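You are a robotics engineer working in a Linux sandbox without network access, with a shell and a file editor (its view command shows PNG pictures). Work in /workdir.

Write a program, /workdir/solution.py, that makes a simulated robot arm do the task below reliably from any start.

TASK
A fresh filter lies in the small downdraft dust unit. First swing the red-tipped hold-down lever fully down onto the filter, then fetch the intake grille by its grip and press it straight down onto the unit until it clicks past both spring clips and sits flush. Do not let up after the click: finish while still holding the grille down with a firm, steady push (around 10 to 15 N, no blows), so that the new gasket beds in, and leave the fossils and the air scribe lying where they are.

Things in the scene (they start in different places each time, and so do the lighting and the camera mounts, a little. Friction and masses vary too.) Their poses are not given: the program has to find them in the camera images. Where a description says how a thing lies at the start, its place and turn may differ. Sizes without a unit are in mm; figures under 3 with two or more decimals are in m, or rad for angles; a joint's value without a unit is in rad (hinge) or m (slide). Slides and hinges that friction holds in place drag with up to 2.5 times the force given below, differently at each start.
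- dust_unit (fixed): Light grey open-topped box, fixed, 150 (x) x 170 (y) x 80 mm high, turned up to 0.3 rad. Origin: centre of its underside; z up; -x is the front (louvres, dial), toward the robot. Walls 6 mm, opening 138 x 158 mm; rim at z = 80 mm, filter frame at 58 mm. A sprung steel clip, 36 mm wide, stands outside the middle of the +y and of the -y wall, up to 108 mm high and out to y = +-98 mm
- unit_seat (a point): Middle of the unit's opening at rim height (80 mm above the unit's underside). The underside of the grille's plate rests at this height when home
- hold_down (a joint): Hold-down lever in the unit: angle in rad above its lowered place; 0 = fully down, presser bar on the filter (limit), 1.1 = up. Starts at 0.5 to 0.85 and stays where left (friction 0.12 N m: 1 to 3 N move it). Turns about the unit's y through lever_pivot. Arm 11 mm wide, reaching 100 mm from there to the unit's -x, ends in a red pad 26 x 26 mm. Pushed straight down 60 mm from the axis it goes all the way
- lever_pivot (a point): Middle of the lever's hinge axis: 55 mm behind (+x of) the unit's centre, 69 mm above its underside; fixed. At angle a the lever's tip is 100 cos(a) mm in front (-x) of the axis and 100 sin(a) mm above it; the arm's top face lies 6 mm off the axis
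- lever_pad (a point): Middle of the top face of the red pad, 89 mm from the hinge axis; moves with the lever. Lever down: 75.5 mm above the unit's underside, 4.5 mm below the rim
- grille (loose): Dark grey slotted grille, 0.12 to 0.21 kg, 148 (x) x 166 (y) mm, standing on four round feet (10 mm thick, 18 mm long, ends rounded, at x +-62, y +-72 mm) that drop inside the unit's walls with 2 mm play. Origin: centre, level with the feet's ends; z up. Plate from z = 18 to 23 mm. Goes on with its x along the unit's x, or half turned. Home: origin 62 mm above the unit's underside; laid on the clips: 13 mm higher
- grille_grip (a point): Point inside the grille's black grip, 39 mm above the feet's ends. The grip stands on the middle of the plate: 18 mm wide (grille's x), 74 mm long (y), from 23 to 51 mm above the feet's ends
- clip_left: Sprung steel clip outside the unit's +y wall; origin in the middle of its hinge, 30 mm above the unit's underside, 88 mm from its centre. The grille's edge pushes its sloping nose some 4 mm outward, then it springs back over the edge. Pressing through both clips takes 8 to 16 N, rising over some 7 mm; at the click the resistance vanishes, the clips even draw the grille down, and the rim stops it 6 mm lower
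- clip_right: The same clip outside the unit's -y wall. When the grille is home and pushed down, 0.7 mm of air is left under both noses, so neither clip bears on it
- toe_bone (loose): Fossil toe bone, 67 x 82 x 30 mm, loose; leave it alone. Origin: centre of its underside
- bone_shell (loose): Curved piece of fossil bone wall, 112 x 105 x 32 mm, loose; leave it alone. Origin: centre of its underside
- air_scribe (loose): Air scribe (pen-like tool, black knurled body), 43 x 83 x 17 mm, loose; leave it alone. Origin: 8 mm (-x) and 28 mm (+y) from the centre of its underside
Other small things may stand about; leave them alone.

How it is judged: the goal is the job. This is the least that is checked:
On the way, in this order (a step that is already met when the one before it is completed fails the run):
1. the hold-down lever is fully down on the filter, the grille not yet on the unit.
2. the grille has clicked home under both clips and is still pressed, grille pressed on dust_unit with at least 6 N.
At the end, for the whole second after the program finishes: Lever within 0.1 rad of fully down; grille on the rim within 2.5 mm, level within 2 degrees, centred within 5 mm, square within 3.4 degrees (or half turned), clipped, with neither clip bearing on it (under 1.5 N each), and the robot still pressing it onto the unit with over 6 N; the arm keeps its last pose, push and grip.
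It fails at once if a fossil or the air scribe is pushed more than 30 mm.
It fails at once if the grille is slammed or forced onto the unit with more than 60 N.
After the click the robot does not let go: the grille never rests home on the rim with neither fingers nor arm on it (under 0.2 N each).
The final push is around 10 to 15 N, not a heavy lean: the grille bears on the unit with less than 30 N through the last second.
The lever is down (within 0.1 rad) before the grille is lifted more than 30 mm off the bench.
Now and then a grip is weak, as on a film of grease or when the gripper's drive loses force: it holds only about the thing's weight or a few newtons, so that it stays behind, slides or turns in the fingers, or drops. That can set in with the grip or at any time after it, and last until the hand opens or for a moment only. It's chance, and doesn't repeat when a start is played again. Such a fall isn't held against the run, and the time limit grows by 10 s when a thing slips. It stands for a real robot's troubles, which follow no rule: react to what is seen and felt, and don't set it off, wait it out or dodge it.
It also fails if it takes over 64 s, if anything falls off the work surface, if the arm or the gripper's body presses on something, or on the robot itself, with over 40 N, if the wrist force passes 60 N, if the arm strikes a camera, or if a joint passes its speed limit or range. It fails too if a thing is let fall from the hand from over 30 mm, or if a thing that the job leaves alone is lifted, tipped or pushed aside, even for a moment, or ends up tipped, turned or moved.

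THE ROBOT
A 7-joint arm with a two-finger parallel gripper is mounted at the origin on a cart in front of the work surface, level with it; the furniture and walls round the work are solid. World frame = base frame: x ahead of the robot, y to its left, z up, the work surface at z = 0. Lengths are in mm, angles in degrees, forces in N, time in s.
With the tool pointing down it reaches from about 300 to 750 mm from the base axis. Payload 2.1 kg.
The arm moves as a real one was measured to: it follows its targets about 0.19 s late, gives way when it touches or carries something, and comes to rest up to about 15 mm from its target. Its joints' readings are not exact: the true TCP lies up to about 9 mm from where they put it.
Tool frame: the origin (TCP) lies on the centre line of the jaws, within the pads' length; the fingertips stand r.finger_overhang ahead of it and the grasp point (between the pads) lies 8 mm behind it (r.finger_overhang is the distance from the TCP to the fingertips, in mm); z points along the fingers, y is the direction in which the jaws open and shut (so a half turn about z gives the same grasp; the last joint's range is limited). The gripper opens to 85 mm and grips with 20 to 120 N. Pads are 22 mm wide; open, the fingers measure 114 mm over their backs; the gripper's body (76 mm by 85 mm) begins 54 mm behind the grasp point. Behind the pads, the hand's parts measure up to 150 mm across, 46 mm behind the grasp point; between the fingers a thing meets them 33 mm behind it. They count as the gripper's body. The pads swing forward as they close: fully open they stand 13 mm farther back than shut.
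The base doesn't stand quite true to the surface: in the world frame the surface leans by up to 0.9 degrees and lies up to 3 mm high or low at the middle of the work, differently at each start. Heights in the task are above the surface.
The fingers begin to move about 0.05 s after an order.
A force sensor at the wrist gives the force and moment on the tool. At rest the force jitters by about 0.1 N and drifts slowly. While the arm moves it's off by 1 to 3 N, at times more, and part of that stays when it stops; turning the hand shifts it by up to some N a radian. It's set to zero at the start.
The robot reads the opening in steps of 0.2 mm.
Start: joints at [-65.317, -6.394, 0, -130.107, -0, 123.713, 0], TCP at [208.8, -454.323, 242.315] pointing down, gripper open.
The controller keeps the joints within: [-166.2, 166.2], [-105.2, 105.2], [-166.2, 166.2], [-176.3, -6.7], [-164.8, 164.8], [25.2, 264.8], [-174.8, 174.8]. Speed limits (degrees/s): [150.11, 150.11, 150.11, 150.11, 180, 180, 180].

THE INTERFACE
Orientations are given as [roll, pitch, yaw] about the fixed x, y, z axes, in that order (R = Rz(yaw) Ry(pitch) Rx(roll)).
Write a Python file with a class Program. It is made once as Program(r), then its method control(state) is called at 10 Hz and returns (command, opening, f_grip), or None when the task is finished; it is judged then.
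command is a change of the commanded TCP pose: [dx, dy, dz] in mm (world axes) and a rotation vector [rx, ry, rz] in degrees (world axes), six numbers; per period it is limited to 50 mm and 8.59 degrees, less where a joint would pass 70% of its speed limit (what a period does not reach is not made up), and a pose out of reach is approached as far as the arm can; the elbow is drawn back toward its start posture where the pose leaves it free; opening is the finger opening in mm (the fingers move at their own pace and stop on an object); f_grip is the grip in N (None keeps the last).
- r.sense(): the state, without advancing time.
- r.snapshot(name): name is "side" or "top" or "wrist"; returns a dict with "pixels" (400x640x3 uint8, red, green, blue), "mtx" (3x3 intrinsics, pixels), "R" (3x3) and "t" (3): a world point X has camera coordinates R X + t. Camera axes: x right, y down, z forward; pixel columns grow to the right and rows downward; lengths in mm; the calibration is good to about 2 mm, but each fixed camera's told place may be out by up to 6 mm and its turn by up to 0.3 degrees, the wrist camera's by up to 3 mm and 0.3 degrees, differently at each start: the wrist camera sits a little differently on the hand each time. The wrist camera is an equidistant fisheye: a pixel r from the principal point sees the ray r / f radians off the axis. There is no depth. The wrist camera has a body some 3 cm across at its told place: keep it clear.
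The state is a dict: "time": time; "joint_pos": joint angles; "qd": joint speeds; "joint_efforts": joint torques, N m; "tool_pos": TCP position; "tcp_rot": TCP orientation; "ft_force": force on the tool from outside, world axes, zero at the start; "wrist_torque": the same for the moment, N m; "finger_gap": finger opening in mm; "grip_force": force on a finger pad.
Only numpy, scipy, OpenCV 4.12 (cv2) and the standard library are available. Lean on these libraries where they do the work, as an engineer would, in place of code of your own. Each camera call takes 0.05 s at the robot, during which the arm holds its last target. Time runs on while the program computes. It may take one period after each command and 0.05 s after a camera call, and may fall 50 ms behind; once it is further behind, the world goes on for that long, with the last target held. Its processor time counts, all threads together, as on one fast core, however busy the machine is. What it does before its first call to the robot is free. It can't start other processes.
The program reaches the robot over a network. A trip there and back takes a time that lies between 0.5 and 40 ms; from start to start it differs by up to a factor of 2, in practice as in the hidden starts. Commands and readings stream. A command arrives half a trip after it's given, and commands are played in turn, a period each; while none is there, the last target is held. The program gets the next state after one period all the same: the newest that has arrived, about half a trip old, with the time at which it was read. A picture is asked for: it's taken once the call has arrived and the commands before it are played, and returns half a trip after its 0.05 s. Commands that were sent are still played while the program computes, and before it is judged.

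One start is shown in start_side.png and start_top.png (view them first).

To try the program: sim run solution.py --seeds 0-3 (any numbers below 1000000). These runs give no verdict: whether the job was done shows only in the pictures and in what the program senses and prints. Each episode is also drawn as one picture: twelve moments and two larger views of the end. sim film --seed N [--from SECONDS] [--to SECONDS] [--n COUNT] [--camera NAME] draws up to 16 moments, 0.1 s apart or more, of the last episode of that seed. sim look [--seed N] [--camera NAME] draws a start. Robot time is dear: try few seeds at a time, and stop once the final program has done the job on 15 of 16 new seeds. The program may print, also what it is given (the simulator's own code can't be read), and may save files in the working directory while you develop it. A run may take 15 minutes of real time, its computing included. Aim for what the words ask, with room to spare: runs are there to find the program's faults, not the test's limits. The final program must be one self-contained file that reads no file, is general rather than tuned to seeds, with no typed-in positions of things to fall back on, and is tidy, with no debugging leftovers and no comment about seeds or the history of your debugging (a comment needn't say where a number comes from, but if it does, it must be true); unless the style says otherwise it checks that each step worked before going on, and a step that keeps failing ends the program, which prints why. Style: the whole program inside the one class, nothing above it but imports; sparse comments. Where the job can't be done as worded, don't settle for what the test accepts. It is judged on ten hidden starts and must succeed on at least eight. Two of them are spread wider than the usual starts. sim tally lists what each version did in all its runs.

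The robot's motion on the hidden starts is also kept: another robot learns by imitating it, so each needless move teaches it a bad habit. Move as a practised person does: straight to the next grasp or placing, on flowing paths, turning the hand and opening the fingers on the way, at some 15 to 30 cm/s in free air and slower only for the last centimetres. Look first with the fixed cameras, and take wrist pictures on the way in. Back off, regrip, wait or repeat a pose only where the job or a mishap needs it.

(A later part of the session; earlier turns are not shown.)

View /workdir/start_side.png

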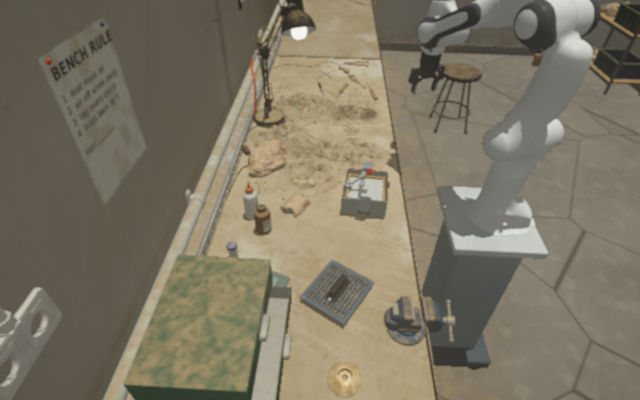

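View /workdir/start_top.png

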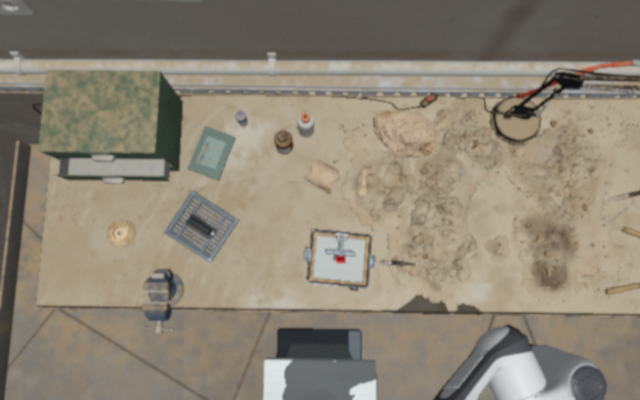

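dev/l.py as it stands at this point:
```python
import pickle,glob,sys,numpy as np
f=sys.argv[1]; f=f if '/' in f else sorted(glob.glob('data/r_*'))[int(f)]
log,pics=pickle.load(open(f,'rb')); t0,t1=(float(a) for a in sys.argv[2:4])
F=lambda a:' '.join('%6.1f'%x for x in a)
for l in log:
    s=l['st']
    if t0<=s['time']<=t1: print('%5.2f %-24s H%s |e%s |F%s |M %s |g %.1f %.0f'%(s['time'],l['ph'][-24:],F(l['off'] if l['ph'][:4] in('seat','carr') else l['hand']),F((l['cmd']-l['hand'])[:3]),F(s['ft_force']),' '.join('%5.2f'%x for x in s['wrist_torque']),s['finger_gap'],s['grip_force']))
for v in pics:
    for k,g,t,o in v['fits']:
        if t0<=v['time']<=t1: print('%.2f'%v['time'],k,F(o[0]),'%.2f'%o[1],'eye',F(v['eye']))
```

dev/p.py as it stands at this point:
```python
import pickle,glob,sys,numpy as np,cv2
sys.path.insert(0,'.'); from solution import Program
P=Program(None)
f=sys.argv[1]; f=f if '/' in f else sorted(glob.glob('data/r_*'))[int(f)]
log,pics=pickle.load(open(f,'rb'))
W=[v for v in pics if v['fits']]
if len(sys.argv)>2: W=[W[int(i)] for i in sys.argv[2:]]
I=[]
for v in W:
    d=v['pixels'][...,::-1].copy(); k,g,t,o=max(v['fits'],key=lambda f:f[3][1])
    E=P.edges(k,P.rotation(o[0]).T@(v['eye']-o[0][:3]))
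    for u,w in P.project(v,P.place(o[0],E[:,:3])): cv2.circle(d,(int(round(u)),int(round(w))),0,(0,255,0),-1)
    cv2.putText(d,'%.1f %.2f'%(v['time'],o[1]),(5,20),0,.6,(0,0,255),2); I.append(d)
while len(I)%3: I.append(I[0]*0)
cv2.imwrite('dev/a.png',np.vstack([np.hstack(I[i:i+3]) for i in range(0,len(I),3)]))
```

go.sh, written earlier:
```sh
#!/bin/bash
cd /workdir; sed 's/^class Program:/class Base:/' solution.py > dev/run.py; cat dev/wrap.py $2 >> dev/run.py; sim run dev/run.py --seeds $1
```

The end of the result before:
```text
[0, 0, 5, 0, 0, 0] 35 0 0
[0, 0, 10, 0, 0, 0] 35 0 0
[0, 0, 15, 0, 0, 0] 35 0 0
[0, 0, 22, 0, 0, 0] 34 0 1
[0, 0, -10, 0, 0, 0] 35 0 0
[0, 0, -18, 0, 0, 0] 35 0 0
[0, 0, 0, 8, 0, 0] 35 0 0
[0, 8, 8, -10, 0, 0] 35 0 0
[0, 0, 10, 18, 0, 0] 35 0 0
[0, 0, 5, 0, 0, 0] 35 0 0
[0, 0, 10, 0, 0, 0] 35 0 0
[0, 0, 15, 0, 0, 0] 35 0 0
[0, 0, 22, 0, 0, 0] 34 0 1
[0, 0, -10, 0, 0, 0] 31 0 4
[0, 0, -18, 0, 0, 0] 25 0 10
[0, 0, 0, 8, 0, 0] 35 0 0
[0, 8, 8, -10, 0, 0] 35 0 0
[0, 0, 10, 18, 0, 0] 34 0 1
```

```bash
cd /workdir; cp dev/with.py solution.py; md5sum solution.py; dev/go.sh 200-207 | grep -v drawn | cut -c1-260
```

```text
bd6241e8607fe9ea2ea38d945a5c6fed  solution.py
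seed 200: ran (16.05 s, 0.36 s of it while the program computed)
  peaks (forces smoothed over 0.04 s; joint_speed as a share of its limit): {'wrist_N': 28.81, 'joint_speed': 0.33}
  printed:
    /workdir/data/r_1799216590119606521.pkl ['lever 0.66'] lower_lever@0.0 grasp@5.2 carry@8.2 seat@10.5 @14.6
    unit [437.4  22.9  -4.8  -0.4   0.   -1.9] yaw -95 touch 3.1 inhand [ -2.6   0.5 -38.6  -0.    0.6  90.5] q7max 97
    end off [-0.   0.6 -0.6  0.3 -0.9 -0. ] load [-2.23, -1.05, 13.09, -0.12, 0.19, -0.08] rest [-0.3 -0.1 -1.7  0.  -0.1  0. ] tilts g [-1.  -0.6] end [-0.2 -0.9] mingrip 61 shares [0.92, 1.0, 1.0, 1.0, 1.0, 1.0, 1.0, 0.94, 0.94, 0.94, 0.0, 0.0]
seed 201: ran (16.05 s, 0.34 s of it while the program computed)
  peaks (forces smoothed over 0.04 s; joint_speed as a share of its limit): {'wrist_N': 26.74, 'joint_speed': 0.26}
  printed:
    /workdir/data/r_1799216584512472755.pkl ['lever 0.71'] lower_lever@0.0 grasp@5.5 carry@8.6 seat@10.9 @14.6
    unit [511.2  78.2  -6.7  -0.2  -0.   11.9] yaw -80 touch 2.9 inhand [ -1.4   1.2 -38.7  -0.    0.1  89.8] q7max 116
    end off [ 0.2  0.2 -0.7  0.1 -0.2 -0.1] load [-2.06, -1.7, 12.2, -0.15, -0.05, 0.02] rest [ 0.   0.3 -1.  -0.1 -0.   0. ] tilts g [0.3 0.1] end [ 0.  -0.1] mingrip 60 shares [0.96, 0.98, 1.0, 1.0, 1.0, 1.0, 1.0, 0.85, 0.85, 0.85, 0.0, 0.0]
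seed 202: ran (16.06 s, 0.33 s of it while the program computed)
  peaks (forces smoothed over 0.04 s; joint_speed as a share of its limit): {'wrist_N': 27.48, 'joint_speed': 0.28}
  printed:
    /workdir/data/r_1799216582692606829.pkl ['lever 0.5800000000000001'] lower_lever@0.0 grasp@5.1 carry@8.4 seat@10.7 @14.7
    unit [461.7 -15.8  -6.   -0.5  -0.1  15.5] yaw -75 touch 3.5 inhand [ -1.9  -0.2 -39.1  -0.    0.9  90.1] q7max 122
    end off [-0.6  0.8 -0.5  0.5 -0.1  0.2] load [-1.31, -1.3, 11.88, 0.1, 0.27, 0.0] rest [ 0.1  0.  -1.9  0.  -0.   0. ] tilts g [ 0. -0.] end [ 0.  -0.1] mingrip 61 shares [0.97, 1.0, 1.0, 1.0, 1.0, 1.0, 1.0, 0.88, 0.88, 0.88, 0.73, 0.0]
seed 203: ran (17.16 s, 0.36 s of it while the program computed)
  peaks (forces smoothed over 0.04 s; joint_speed as a share of its limit): {'wrist_N': 21.01, 'joint_speed': 0.27}
  printed:
    /workdir/data/r_1799216589564453620.pkl ['lever 0.5700000000000001'] lower_lever@0.0 grasp@5.5 carry@8.9 seat@11.4 @15.7
    unit [606.4  11.3  -5.2  -1.3   0.   -0.4] yaw -90 touch 5.5 inhand [ -2.4   1.5 -40.4   0.    0.1  90.1] q7max 97
    end off [ 1.7  0.1  1.1  0.  -0.6 -0. ] load [-2.91, -1.19, 13.16, -0.07, 0.02, -0.05] rest [-0.3  0.2 -1.4 -0.  -0.1  0. ] tilts g [-0.3 -1.2] end [-1.3 -0.6] mingrip 60 shares [0.98, 0.89, 1.0, 1.0, 1.0, 1.0, 1.0, 0.85, 0.85, 0.85, 0.79, 0.0]
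seed 204: ran (16.85 s, 0.33 s of it while the program computed)
  peaks (forces smoothed over 0.04 s; joint_speed as a share of its limit): {'wrist_N': 28.24, 'joint_speed': 0.27}
  printed:
    /workdir/data/r_1799216606181715971.pkl ['lever 0.48'] lower_lever@0.0 grasp@5.2 carry@8.6 seat@11.0 @15.4
    unit [564.   -3.6  -3.3  -0.4   0.   -0.3] yaw -90 touch 3.7 inhand [ -1.7   0.5 -39.   -0.    0.2  90.3] q7max 118
    end off [-0.2  0.4  0.9  0.1 -0.1  0.1] load [-2.84, -1.38, 13.05, -0.27, -0.15, -0.14] rest [ 0. -0. -2.  0. -0. -0.] tilts g [0. 0.] end [-0.4 -0.1] mingrip 59 shares [0.98, 0.94, 1.0, 1.0, 1.0, 1.0, 1.0, 0.88, 0.88, 0.88, 0.75, 0.0]
seed 205: ran (16.46 s, 0.32 s of it while the program computed)
  peaks (forces smoothed over 0.04 s; joint_speed as a share of its limit): {'wrist_N': 17.98, 'joint_speed': 0.28}
  printed:
    /workdir/data/r_1799216614179220439.pkl ['lever 0.6'] lower_lever@0.0 grasp@5.2 carry@8.3 seat@10.5 @15.1
    unit [446.4  25.9  -2.5  -0.4  -0.   -1.7] yaw -90 touch 1.1 inhand [ -0.5  -0.1 -35.7   0.    0.1  90. ] q7max 133
    end off [ 1.8  0.7  0.2 -0.3 -0.4 -0.1] load [-3.27, -0.58, 12.82, 0.12, 0.05, 0.11] rest [ 0.  -0.1 -1.7  0.1 -0.  -0. ] tilts g [ 0. -0.] end [-0.8 -0.4] mingrip 60 shares [0.89, 0.93, 1.0, 1.0, 1.0, 1.0, 0.96, 0.96, 0.0, 0.0, 0.0, 0.85, 0.85, 0.0, 0.0, 
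seed 206: ran (16.62 s, 0.38 s of it while the program computed)
  peaks (forces smoothed over 0.04 s; joint_speed as a share of its limit): {'wrist_N': 23.02, 'joint_speed': 0.28}
  printed:
    /workdir/data/r_1799216617988335510.pkl ['lever 0.77'] lower_lever@0.0 grasp@5.4 carry@8.8 seat@11.2 @15.2
    unit [531.9   5.   -7.9  -0.4  -0.    3.1] yaw -90 touch 3.5 inhand [ -1.    1.6 -39.    0.    0.2  90.3] q7max 125
    end off [ 0.3  0.1  0.1 -0.2 -0.2  0. ] load [-2.57, -1.73, 13.26, -0.42, -0.15, -0.01] rest [ 0.2  0.1 -1.7  0.  -0.   0. ] tilts g [-0.4 -0. ] end [-0.6 -0.2] mingrip 60 shares [0.83, 0.92, 1.0, 1.0, 1.0, 1.0, 1.0, 0.88, 0.88, 0.88, 0.0, 0.0]
seed 207: ran (16.27 s, 0.33 s of it while the program computed)
  peaks (forces smoothed over 0.04 s; joint_speed as a share of its limit): {'wrist_N': 21.46, 'joint_speed': 0.25}
  printed:
    /workdir/data/r_1799216616853461777.pkl ['lever 0.79'] lower_lever@0.0 grasp@5.2 carry@8.2 seat@10.4 @14.9
    unit [441.7   3.8   0.7  -0.7  -0.1  11.3] yaw -80 touch 3.2 inhand [ -1.9  -1.1 -41.6   0.    0.9  89.9] q7max 82
    end off [-0.2  0.7  0.5  0.2  0.1  0.2] load [-2.64, -0.41, 12.7, 0.3, 0.38, -0.03] rest [-0.1 -0.1 -1.1  0.  -0.   0. ] tilts g [-0.2 -0.1] end [-0.5  0. ] mingrip 14 shares [0.95, 0.98, 1.0, 1.0, 1.0, 1.0, 0.98, 0.88, 0.88, 0.88, 0.0, 0.0]
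8 run
```

```bash
cd /workdir; python3 dev/l.py data/r_1799216616853461777.pkl 8 15 | awk '$NF<55 || /eye/' | head -40; dev/go.sh 208-215 | grep -v drawn | cut -c1-230
```

```text
 8.00 grasp                    H 453.2  237.9   39.5   -0.2   -0.1  -48.0 |e   7.3    4.3   -0.2 |F  -0.3   -0.0   -0.3 |M  0.02 -0.01  0.00 |g 40.2 0
 8.10 grasp                    H 453.6  237.8   39.4   -0.3   -0.1  -48.0 |e   6.9    4.4   -0.0 |F  -0.1    0.3   -0.1 |M  0.02 -0.00  0.00 |g 25.3 0
10.21 carry/bring/glide        H  27.1   51.9   70.4   -0.4   -0.1    8.4 |e  -9.4  -46.3    3.8 |F  -2.0    0.4   -2.0 |M -0.00 -0.01  0.01 |g 17.8 14
8.20 grille  452.6  238.3    0.2    0.1    0.1   42.0 1.00 eye  406.9  297.5  170.2
9.05 grille  464.9  242.3   54.2   -0.5   -1.5   41.4 1.00 eye  416.0  302.6  222.7
10.41 grille  453.0   23.9  130.1   -0.3   -0.0   14.6 0.98 eye  439.2   98.5  302.0
14.86 grille  441.2    5.2   63.1   -0.5    0.0   11.5 0.88 eye  431.7   82.1  234.0
14.86 grille  441.2    5.1   63.1   -0.5    0.0   11.5 0.88 eye  431.7   82.1  234.0
14.86 grille  441.2    5.2   63.1   -0.5    0.0   11.5 0.88 eye  431.7   82.1  234.0
14.86 grille  427.1    3.4   36.6   -0.6    0.0   11.6 0.00 eye  431.7   82.1  234.0
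14.86 grille  450.1    6.2   79.6   -0.6    0.0   11.5 0.00 eye  431.7   82.1  234.0
seed 208: ran (18.07 s, 0.37 s of it while the program computed)
  peaks (forces smoothed over 0.04 s; joint_speed as a share of its limit): {'wrist_N': 27.05, 'joint_speed': 0.26}
  printed:
    /workdir/data/r_1799216674723818618.pkl ['lever 0.81'] lower_lever@0.0 grasp@5.3 carry@9.1 seat@11.8 @16.7
    unit [486.1 -82.1  -1.3  -0.1  -0.   10.4] yaw -80 touch 1.1 inhand [ -1.3   2.3 -36.9  -0.   -0.2  89.5] q7max 70
    end off [-0.4  0.5  0.2 -0.1  0.1  0. ] load [-2.11, -1.3, 12.17, -0.31, 0.25, -0.2] rest [ 0.1 -0.  -2.1  0.  -0.  -0. ] tilts g [ 0.2 -0.2] end [-0.2  0. ] mingrip 60 shares [0.85, 0.88, 1.0, 1.0, 1.0, 1.0, 1.0, 0.94, 0.94, 
seed 209: ran (16.48 s, 0.19 s of it while the program computed)
  peaks (forces smoothed over 0.04 s; joint_speed as a share of its limit): {'wrist_N': 24.12, 'joint_speed': 0.29}
  printed:
    /workdir/data/r_1799216671656057272.pkl ['lever 0.53'] lower_lever@0.0 grasp@5.0 carry@8.1 seat@10.5 @15.1
    unit [486.4  23.7   0.3  -0.7   0.1  -7.8] yaw -100 touch 1.8 inhand [ -1.1   0.2 -35.6  -0.    1.2  90. ] q7max 140
    end off [-0.2  0.7  0.3  0.3  0.   0.2] load [-2.93, -1.32, 12.18, -0.08, 0.04, -0.07] rest [ 0.2 -0.2 -1.5  0.1 -0.   0. ] tilts g [-0.4  0.1] end [-0.4  0.1] mingrip 45 shares [0.98, 0.99, 1.0, 1.0, 1.0, 1.0, 1.0, 0.85, 0.85
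seed 210: ran (20.12 s, 0.42 s of it while the program computed)
  peaks (forces smoothed over 0.04 s; joint_speed as a share of its limit): {'wrist_N': 22.69, 'joint_speed': 0.3}
  printed:
    /workdir/data/r_1799216691100872206.pkl ['lever 0.48'] lower_lever@0.0 grasp@4.9 carry@8.1 recover@11.0 grasp@11.4 carry@11.8 seat@14.2 @18.7
    unit [480.1 -32.6  -4.1  -0.9  -0.2  13.1] yaw -75 touch 3.1 inhand [ -3.6   2.4 -39.2  -0.    0.9  90.4] q7max 75
    end off [ 0.2  0.7 -0.2  0.4 -0.1  0.2] load [-1.78, -0.31, 12.76, 0.15, 0.21, 0.17] rest [ 0.1 -0.1 -1.4  0.  -0.  -0. ] tilts g [-0.5 -0.7] end [-0.4 -0.2] mingrip 60 shares [0.91, 1.0, 1.0, 1.0, 1.0, 0.0, 0.0, 0.0, 0.0, 0.0
seed 211: ran (18.38 s, 0.34 s of it while the program computed)
  peaks (forces smoothed over 0.04 s; joint_speed as a share of its limit): {'wrist_N': 26.91, 'joint_speed': 0.33}
  printed:
    /workdir/data/r_1799216683468463702.pkl ['lever 0.59'] lower_lever@0.0 grasp@4.8 carry@8.8 seat@12.1 @17.0
    unit [ 456.8 -110.    -4.8   -0.2   -0.    13.6] yaw -75 touch 2.7 inhand [  2.    0.5 -37.1  -0.   -1.   90. ] q7max 160
    end off [-0.   0.7  0.1 -0.  -0.2  0. ] load [-2.37, -1.17, 13.55, 0.18, 0.44, 0.14] rest [ 0.  -0.  -1.2 -0.  -0.   0. ] tilts g [ 0.1 -0.1] end [-0.2 -0.2] mingrip 60 shares [0.93, 0.99, 1.0, 1.0, 1.0, 1.0, 0.98, 0.85, 0.85,
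seed 212: ran (16.78 s, 0.35 s of it while the program computed)
  peaks (forces smoothed over 0.04 s; joint_speed as a share of its limit): {'wrist_N': 23.59, 'joint_speed': 0.26}
  printed:
    /workdir/data/r_1799216701343532853.pkl ['lever 0.52'] lower_lever@0.0 grasp@4.9 carry@8.8 seat@11.5 @15.4
    unit [471.3 -36.8  -1.2  -1.   -0.4  18.9] yaw -70 touch 1.8 inhand [ -1.9  -0.2 -37.   -0.   -0.6  90.3] q7max 68
    end off [ 0.5  0.2  0.1 -0.4 -0.3  0. ] load [-3.37, -1.26, 12.74, -0.08, -0.31, 0.03] rest [-0.1 -0.1 -1.8  0.1 -0.1 -0. ] tilts g [ 0.5 -0.4] end [-1.3 -0.8] mingrip 59 shares [0.88, 0.98, 1.0, 1.0, 1.0, 1.0, 1.0, 0.88, 0.88
seed 213: ran (16.94 s, 0.35 s of it while the program computed)
  peaks (forces smoothed over 0.04 s; joint_speed as a share of its limit): {'wrist_N': 27.5, 'joint_speed': 0.26}
  printed:
    /workdir/data/r_1799216701770453950.pkl ['lever 0.61'] lower_lever@0.0 grasp@5.1 carry@8.7 seat@11.5 @15.5
    unit [551.7 -82.   -2.5  -0.5  -0.    5.2] yaw -85 touch 1.6 inhand [  0.1   1.7 -37.6  -0.    0.3  89.8] q7max 133
    end off [ 0.5  0.6  0.  -0.1 -0.2  0.1] load [-3.07, -0.71, 13.83, -0.24, -0.09, -0.16] rest [ 0.1  0.1 -2.  -0.  -0.   0. ] tilts g [-0.1  0. ] end [-0.5 -0.2] mingrip 60 shares [0.98, 1.0, 1.0, 1.0, 1.0, 1.0, 1.0, 0.88, 0.88
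seed 214: ran (17.32 s, 0.33 s of it while the program computed)
  peaks (forces smoothed over 0.04 s; joint_speed as a share of its limit): {'wrist_N': 30.22, 'joint_speed': 0.24}
  printed:
    /workdir/data/r_1799216709497200638.pkl ['lever 0.62'] lower_lever@0.0 grasp@5.4 carry@8.7 seat@11.1 @15.9
    unit [546.3  19.5  -4.   -0.2  -0.1  22.7] yaw -70 touch 3.0 inhand [ -1.7   2.3 -38.9  -0.    0.3  89.9] q7max 120
    end off [ 0.1  1.  -0.1  0.2 -0.2  0.1] load [-3.21, -1.42, 13.14, -0.02, -0.13, 0.03] rest [ 0.2  0.3 -1.9 -0.1  0.   0. ] tilts g [0.5 0.1] end [ 0.  -0.3] mingrip 60 shares [0.95, 0.98, 1.0, 1.0, 1.0, 1.0, 1.0, 0.92, 0.92, 
seed 215: ran (19.37 s, 0.35 s of it while the program computed)
  peaks (forces smoothed over 0.04 s; joint_speed as a share of its limit): {'wrist_N': 20.36, 'joint_speed': 0.51}
  printed:
    /workdir/data/r_1799216718659034063.pkl ['lever 0.68'] lower_lever@0.0 grasp@5.2 carry@8.3 recover@9.7 grasp@10.1 carry@10.6 seat@12.8 @18.0
    unit [462.9  22.2  -3.5  -1.   -0.4  21.1] yaw -70 touch 4.4 inhand [ -1.7   1.  -38.6  -0.    0.5  90.1] q7max 153
    end off [-0.7  0.7  0.2  0.6  0.7  0.3] load [-2.6, -0.38, 12.12, 0.09, -0.09, 0.13] rest [-0.1  0.  -1.3  0.  -0.  -0. ] tilts g [-0.9  0.6] end [-0.7  0.5] mingrip 3 shares [0.84, 0.99, 1.0, 1.0, 1.0, 1.0, 1.0, 1.0, 1.0, 0.9
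8 run
```

```bash
cd /workdir; python3 dev/l.py data/r_1799216691100872206.pkl 8 12.9 | awk 'NR%2||/eye/'; python3 dev/l.py data/r_1799216718659034063.pkl 8.2 10.8;  python3 dev/p.py data/r_1799216691100872206.pkl 3 4 5 6 7 8
python3 - <<'E'
import cv2,glob,numpy as np,os
I=[]
for s in range(200,216):
    f=max(glob.glob('/workdir/pics/film_*_%d.png'%s),key=os.path.getmtime); a=cv2.imread(f)
    I.append(np.hstack([a[780:1000,170:420],cv2.resize(a[740:1050,740:1130],(277,220))]))
cv2.imwrite('/workdir/dev/b.png',np.vstack([np.hstack(I[i:i+4]) for i in range(0,16,4)]))
E
```

View /workdir/dev/a.png

View /workdir/dev/b.png

```text
 8.01 grasp                    H 634.1  205.3   30.5   -0.9   -0.7  -37.4 |e   7.4    5.4    0.3 |F   0.0   -0.1    0.0 |M  0.04  0.01  0.00 |g 25.3 0
 8.27 carry/bring/glide        H 205.0  200.1  -61.3    0.0   -0.3   39.3 |e   5.9    5.5    9.4 |F  -0.1   -0.4    0.4 |M -0.09  0.14  0.03 |g 17.0 61
 8.47 carry/bring/glide        H 205.9  200.8  -60.6    0.2   -0.4   39.0 |e   6.2    4.3   31.8 |F  -0.3   -0.0   -1.7 |M  0.03  0.03  0.00 |g 17.0 61
 8.67 carry/bring/glide        H 212.5  201.8  -52.6    0.3   -1.2   38.7 |e  -1.6   -2.8   53.7 |F   0.3    0.1   -2.5 |M  0.03  0.01  0.02 |g 17.0 61
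 8.87 carry/bring/glide        H 216.8  199.6  -27.6    0.1   -1.7   38.3 |e -12.3  -12.5   63.0 |F  -1.3    1.3   -2.3 |M  0.04  0.04 -0.01 |g 17.0 61
 9.07 rry/set_down/bring/glide H 216.6  192.5    8.8   -0.1   -1.9   37.3 |e -19.6  -15.5   53.9 |F   0.2   -0.6   -1.6 |M  0.04  0.03  0.01 |g 17.0 61
 9.38 rry/set_down/bring/glide H 206.4  181.0   51.7   -0.4   -2.0   35.9 |e -11.8   -2.6    7.4 |F  -0.5    0.1   -1.6 |M  0.02  0.08 -0.00 |g 17.0 61
 9.58 rry/set_down/bring/glide H 201.6  178.7   55.4   -0.4   -1.8   35.6 |e  -2.9    8.0  -22.6 |F  -0.1   -0.2   -0.9 |M  0.01  0.03 -0.01 |g 17.0 61
 9.78 rry/set_down/bring/glide H 194.6  181.4   43.5   -0.4   -0.6   35.9 |e   7.0   13.9  -36.8 |F  -0.6    0.2    0.1 |M  0.00  0.08 -0.00 |g 17.0 61
 9.98 rry/set_down/bring/glide H 194.4  189.3   17.7   -0.2   -0.2   37.0 |e  12.2   12.7  -36.0 |F   0.2    0.6   -2.9 |M  0.06  0.02  0.00 |g 17.0 61
10.18 rry/set_down/bring/glide H 195.4  196.0  -11.9    0.0    0.0   38.1 |e  15.1    9.2  -22.9 |F   0.6    0.7   -1.1 |M  0.06  0.02  0.01 |g 17.0 61
10.38 rry/set_down/bring/glide H 198.9  199.4  -33.3    0.2    0.0   38.9 |e  13.6    5.7  -12.0 |F  -0.0   -0.1   -1.2 |M  0.05  0.00  0.01 |g 17.0 61
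10.58 carry/set_down/arrive    H 202.1  199.7  -45.4    0.1   -0.1   39.2 |e  11.8    5.2   -9.2 |F  -0.4   -0.1   -1.9 |M  0.03 -0.00  0.01 |g 17.0 61
10.78 carry/set_down/arrive    H 204.0  199.3  -53.9    0.1   -0.2   39.3 |e  10.3    5.6   -4.8 |F  -0.5   -0.0   -1.2 |M  0.03  0.01  0.01 |g 17.0 61
10.98 recover                  H 635.3  204.9   31.8   -1.0   -0.8  -37.5 |e   9.4    5.6    1.3 |F  -0.1   -0.1   -1.8 |M  0.03  0.00  0.00 |g 17.0 61
11.18 recover                  H 637.2  205.6   32.3   -1.0   -1.0  -37.4 |e   6.8    4.9   -0.0 |F  -0.1   -0.6   -0.1 |M  0.05  0.01 -0.00 |g 37.7 0
11.38 grasp/glide              H 637.8  206.2   32.9   -0.9   -1.1  -37.4 |e   4.8    4.8   -1.1 |F  -0.2    0.1    0.2 |M  0.04  0.02  0.00 |g 46.0 0
11.64 grasp                    H 637.5  206.5   32.5   -0.9   -1.0  -37.5 |e   4.9    5.9    1.7 |F   0.0    0.2   -0.3 |M  0.03  0.02  0.01 |g 40.2 0
11.84 carry/bring/glide        H 207.9  201.7  -60.9    0.3   -0.5   39.7 |e   4.6    5.4    5.2 |F   0.4    0.0    0.1 |M -0.12  0.10  0.01 |g 17.0 61
12.09 carry/bring/glide        H 208.1  202.5  -60.7    0.4   -0.5   39.7 |e   5.5    4.4   20.7 |F  -0.0   -0.1   -0.9 |M -0.08  0.05 -0.01 |g 17.0 61
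12.29 carry/bring/glide        H 211.6  203.3  -57.5    0.5   -0.9   39.7 |e   2.9    1.0   44.7 |F  -0.1    0.0   -1.8 |M  0.01  0.05  0.01 |g 17.0 60
12.49 carry/bring/glide        H 218.3  202.6  -40.3    0.5   -1.8   39.6 |e  -7.9   -8.1   59.4 |F   0.1   -0.6   -0.7 |M  0.02  0.04  0.01 |g 17.0 60
12.69 carry/bring/glide        H 219.8  197.5   -8.2    0.4   -2.1   39.0 |e -18.7  -16.9   62.4 |F  -0.6    0.9   -0.9 |M  0.04  0.04  0.00 |g 17.0 60
8.11 grille  634.6  208.7   -6.3   -0.7   -0.5   52.5 1.00 eye  576.6  256.9  160.7
9.07 grille  664.1  224.8   65.7   -1.0   -2.6   50.5 0.00 eye  586.5  254.7  229.2
9.07 grille  662.2  223.7   58.3    0.1   -1.3   50.4 0.00 eye  586.5  254.7  229.2
9.07 grille  648.6  206.6   67.0   -0.2   -1.6   50.4 0.00 eye  586.5  254.7  229.2
9.07 grille  642.0  199.6   48.0   -0.3   -1.8   50.4 0.00 eye  586.5  254.7  229.2
9.07 grille  654.9  213.0   84.9   -0.3   -1.8   50.4 0.00 eye  586.5  254.7  229.2
11.38 grille  635.0  208.0   -6.3   -0.5   -0.7   52.5 1.00 eye  578.6  257.6  162.2
11.84 grille  637.0  210.9   -6.1   -0.4   -0.7   52.8 1.00 eye  578.6  258.4  162.5
12.79 grille  649.6  206.2   65.4   -0.1   -2.2   51.6 1.00 eye  587.4  253.7  232.7
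 8.24 grasp                    H 520.4  252.3   34.0   -0.7    0.2 -121.8 |e   8.3    4.3    0.4 |F   0.5    0.0   -0.5 |M -0.04 -0.05 -0.01 |g 26.5 0
 8.34 carry/bring/glide        H 136.4  191.9  -60.1    0.2    0.5  -52.7 |e   7.3    4.2    3.4 |F   0.1   -0.0   -0.1 |M  0.02  0.06 -0.00 |g 17.0 61
 8.51 carry/bring/glide        H 136.8  191.6  -60.1    0.0    0.5  -52.6 |e   6.7    4.1    9.8 |F   0.1    0.1    0.2 |M  0.07  0.11 -0.00 |g 17.0 61
 8.61 rry/set_down/bring/glide H 137.0  191.5  -60.0   -0.0    0.4  -52.6 |e   6.8    4.2    7.8 |F   0.3    0.0   -0.5 |M  0.01  0.03 -0.00 |g 17.8 6
 8.71 rry/set_down/bring/glide H 137.8  191.2  -59.6   -0.1    0.4  -52.6 |e   6.3    4.2    5.5 |F   0.0   -0.1   -0.2 |M  0.01  0.05  0.00 |g 18.0 4
 8.81 carry/set_down/arrive    H 139.3  190.8  -58.8   -0.2    0.2  -52.6 |e   5.0    4.1    3.5 |F   0.2    0.1   -0.5 |M  0.02  0.04 -0.00 |g 18.0 4
 8.91 carry/set_down/arrive    H 139.7  190.4  -58.6   -0.2    0.2  -52.6 |e   3.9    4.3    1.6 |F   0.2    0.1   -0.3 |M  0.06  0.04 -0.01 |g 18.0 4
 9.01 carry/set_down/arrive    H 139.7  190.3  -58.7   -0.3    0.2  -52.7 |e   3.0    4.3    1.9 |F   0.4    0.1    0.0 |M  0.03 -0.01 -0.01 |g 18.0 4
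 9.11 carry/set_down/arrive    H 139.6  190.2  -58.8   -0.3    0.2  -52.7 |e   2.3    4.4    2.1 |F   0.8   -0.2    0.4 |M  0.01 -0.03  0.00 |g 18.0 4
 9.21 carry/set_down/arrive    H 139.5  190.3  -58.9   -0.3    0.2  -52.9 |e   1.7    4.4    1.6 |F   0.6   -0.5    0.3 |M -0.05  0.01  0.02 |g 18.0 4
 9.31 carry/set_down/arrive    H 139.4  190.5  -59.0   -0.2    0.2  -53.1 |e   1.1    4.2    1.1 |F   0.6   -0.2    0.1 |M -0.05  0.02  0.02 |g 18.0 4
 9.41 carry/set_down/arrive    H 139.3  190.9  -59.0   -0.2    0.3  -53.3 |e   0.7    3.9    0.5 |F   0.4   -0.3    0.0 |M -0.06 -0.00  0.01 |g 18.0 4
 9.51 carry/set_down/arrive    H 139.2  191.3  -59.0   -0.1    0.3  -53.4 |e   0.3    3.5   -0.1 |F   0.5   -0.6   -0.1 |M -0.06 -0.01  0.00 |g 18.0 3
 9.61 carry/set_down/arrive    H 139.2  191.6  -59.1    0.0    0.3  -53.4 |e  -0.1    3.1   -0.7 |F   0.6   -0.5    0.2 |M -0.06 -0.05  0.00 |g 18.0 4
 9.71 recover                  H 523.5  253.3   35.4   -0.8   -0.1 -122.3 |e  -0.5    2.7   -1.3 |F   0.8   -0.4    0.4 |M -0.02 -0.06 -0.02 |g 18.0 4
 9.81 recover                  H 523.3  253.4   35.3   -0.8   -0.1 -122.2 |e  -0.8    2.4   -1.9 |F   0.5   -0.2   -0.2 |M -0.03 -0.04 -0.01 |g 22.6 0
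 9.91 recover                  H 522.8  253.5   34.9   -0.8   -0.0 -122.1 |e  -0.6    2.1   -2.1 |F   0.7    0.1    0.1 |M -0.03 -0.05 -0.00 |g 37.5 0
10.01 recover                  H 522.0  253.4   34.4   -0.8    0.1 -122.0 |e  -0.1    2.0   -2.0 |F   0.2   -0.3   -0.2 |M -0.03 -0.06 -0.00 |g 46.0 0
10.11 grasp/glide              H 521.3  253.1   33.9   -0.8    0.2 -121.9 |e   1.3    1.9   -0.8 |F   0.7   -0.2   -0.4 |M -0.01 -0.06 -0.01 |g 46.0 0
10.28 grasp                    H 520.5  252.6   33.1   -0.8    0.3 -121.7 |e   2.7    2.2    1.0 |F   0.4   -0.1   -0.2 |M -0.04 -0.06  0.00 |g 46.0 0
10.38 grasp                    H 520.5  252.4   33.0   -0.8    0.3 -121.8 |e   3.4    2.2    2.1 |F   0.7    0.1   -0.1 |M -0.02 -0.07 -0.01 |g 41.2 0
10.47 grasp                    H 520.7  252.0   32.9   -0.8    0.3 -121.8 |e   3.9    2.3    3.2 |F   0.6    0.1   -0.3 |M -0.02 -0.06  0.00 |g 26.5 0
10.57 carry/bring/glide        H 138.1  192.6  -60.0    0.2    0.8  -53.0 |e   3.3    2.8    6.2 |F   1.0    0.1    0.6 |M -0.02 -0.10 -0.01 |g 17.0 61
10.73 carry/bring/glide        H 138.2  192.3  -60.0    0.3    0.8  -53.1 |e   2.8    3.0   12.5 |F   0.4    0.1    0.3 |M -0.05 -0.08  0.00 |g 17.0 61
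8.34 grille  521.3  250.3   -5.1   -1.0    0.2  -31.6 1.00 eye  564.7  315.5  164.6
10.11 grille  523.4  250.9   -5.0   -0.9    0.6  -32.2 1.00 eye  565.1  316.2  164.0
10.57 grille  522.6  251.5   -5.0   -1.0    0.4  -31.9 1.00 eye  565.4  314.6  163.3
```

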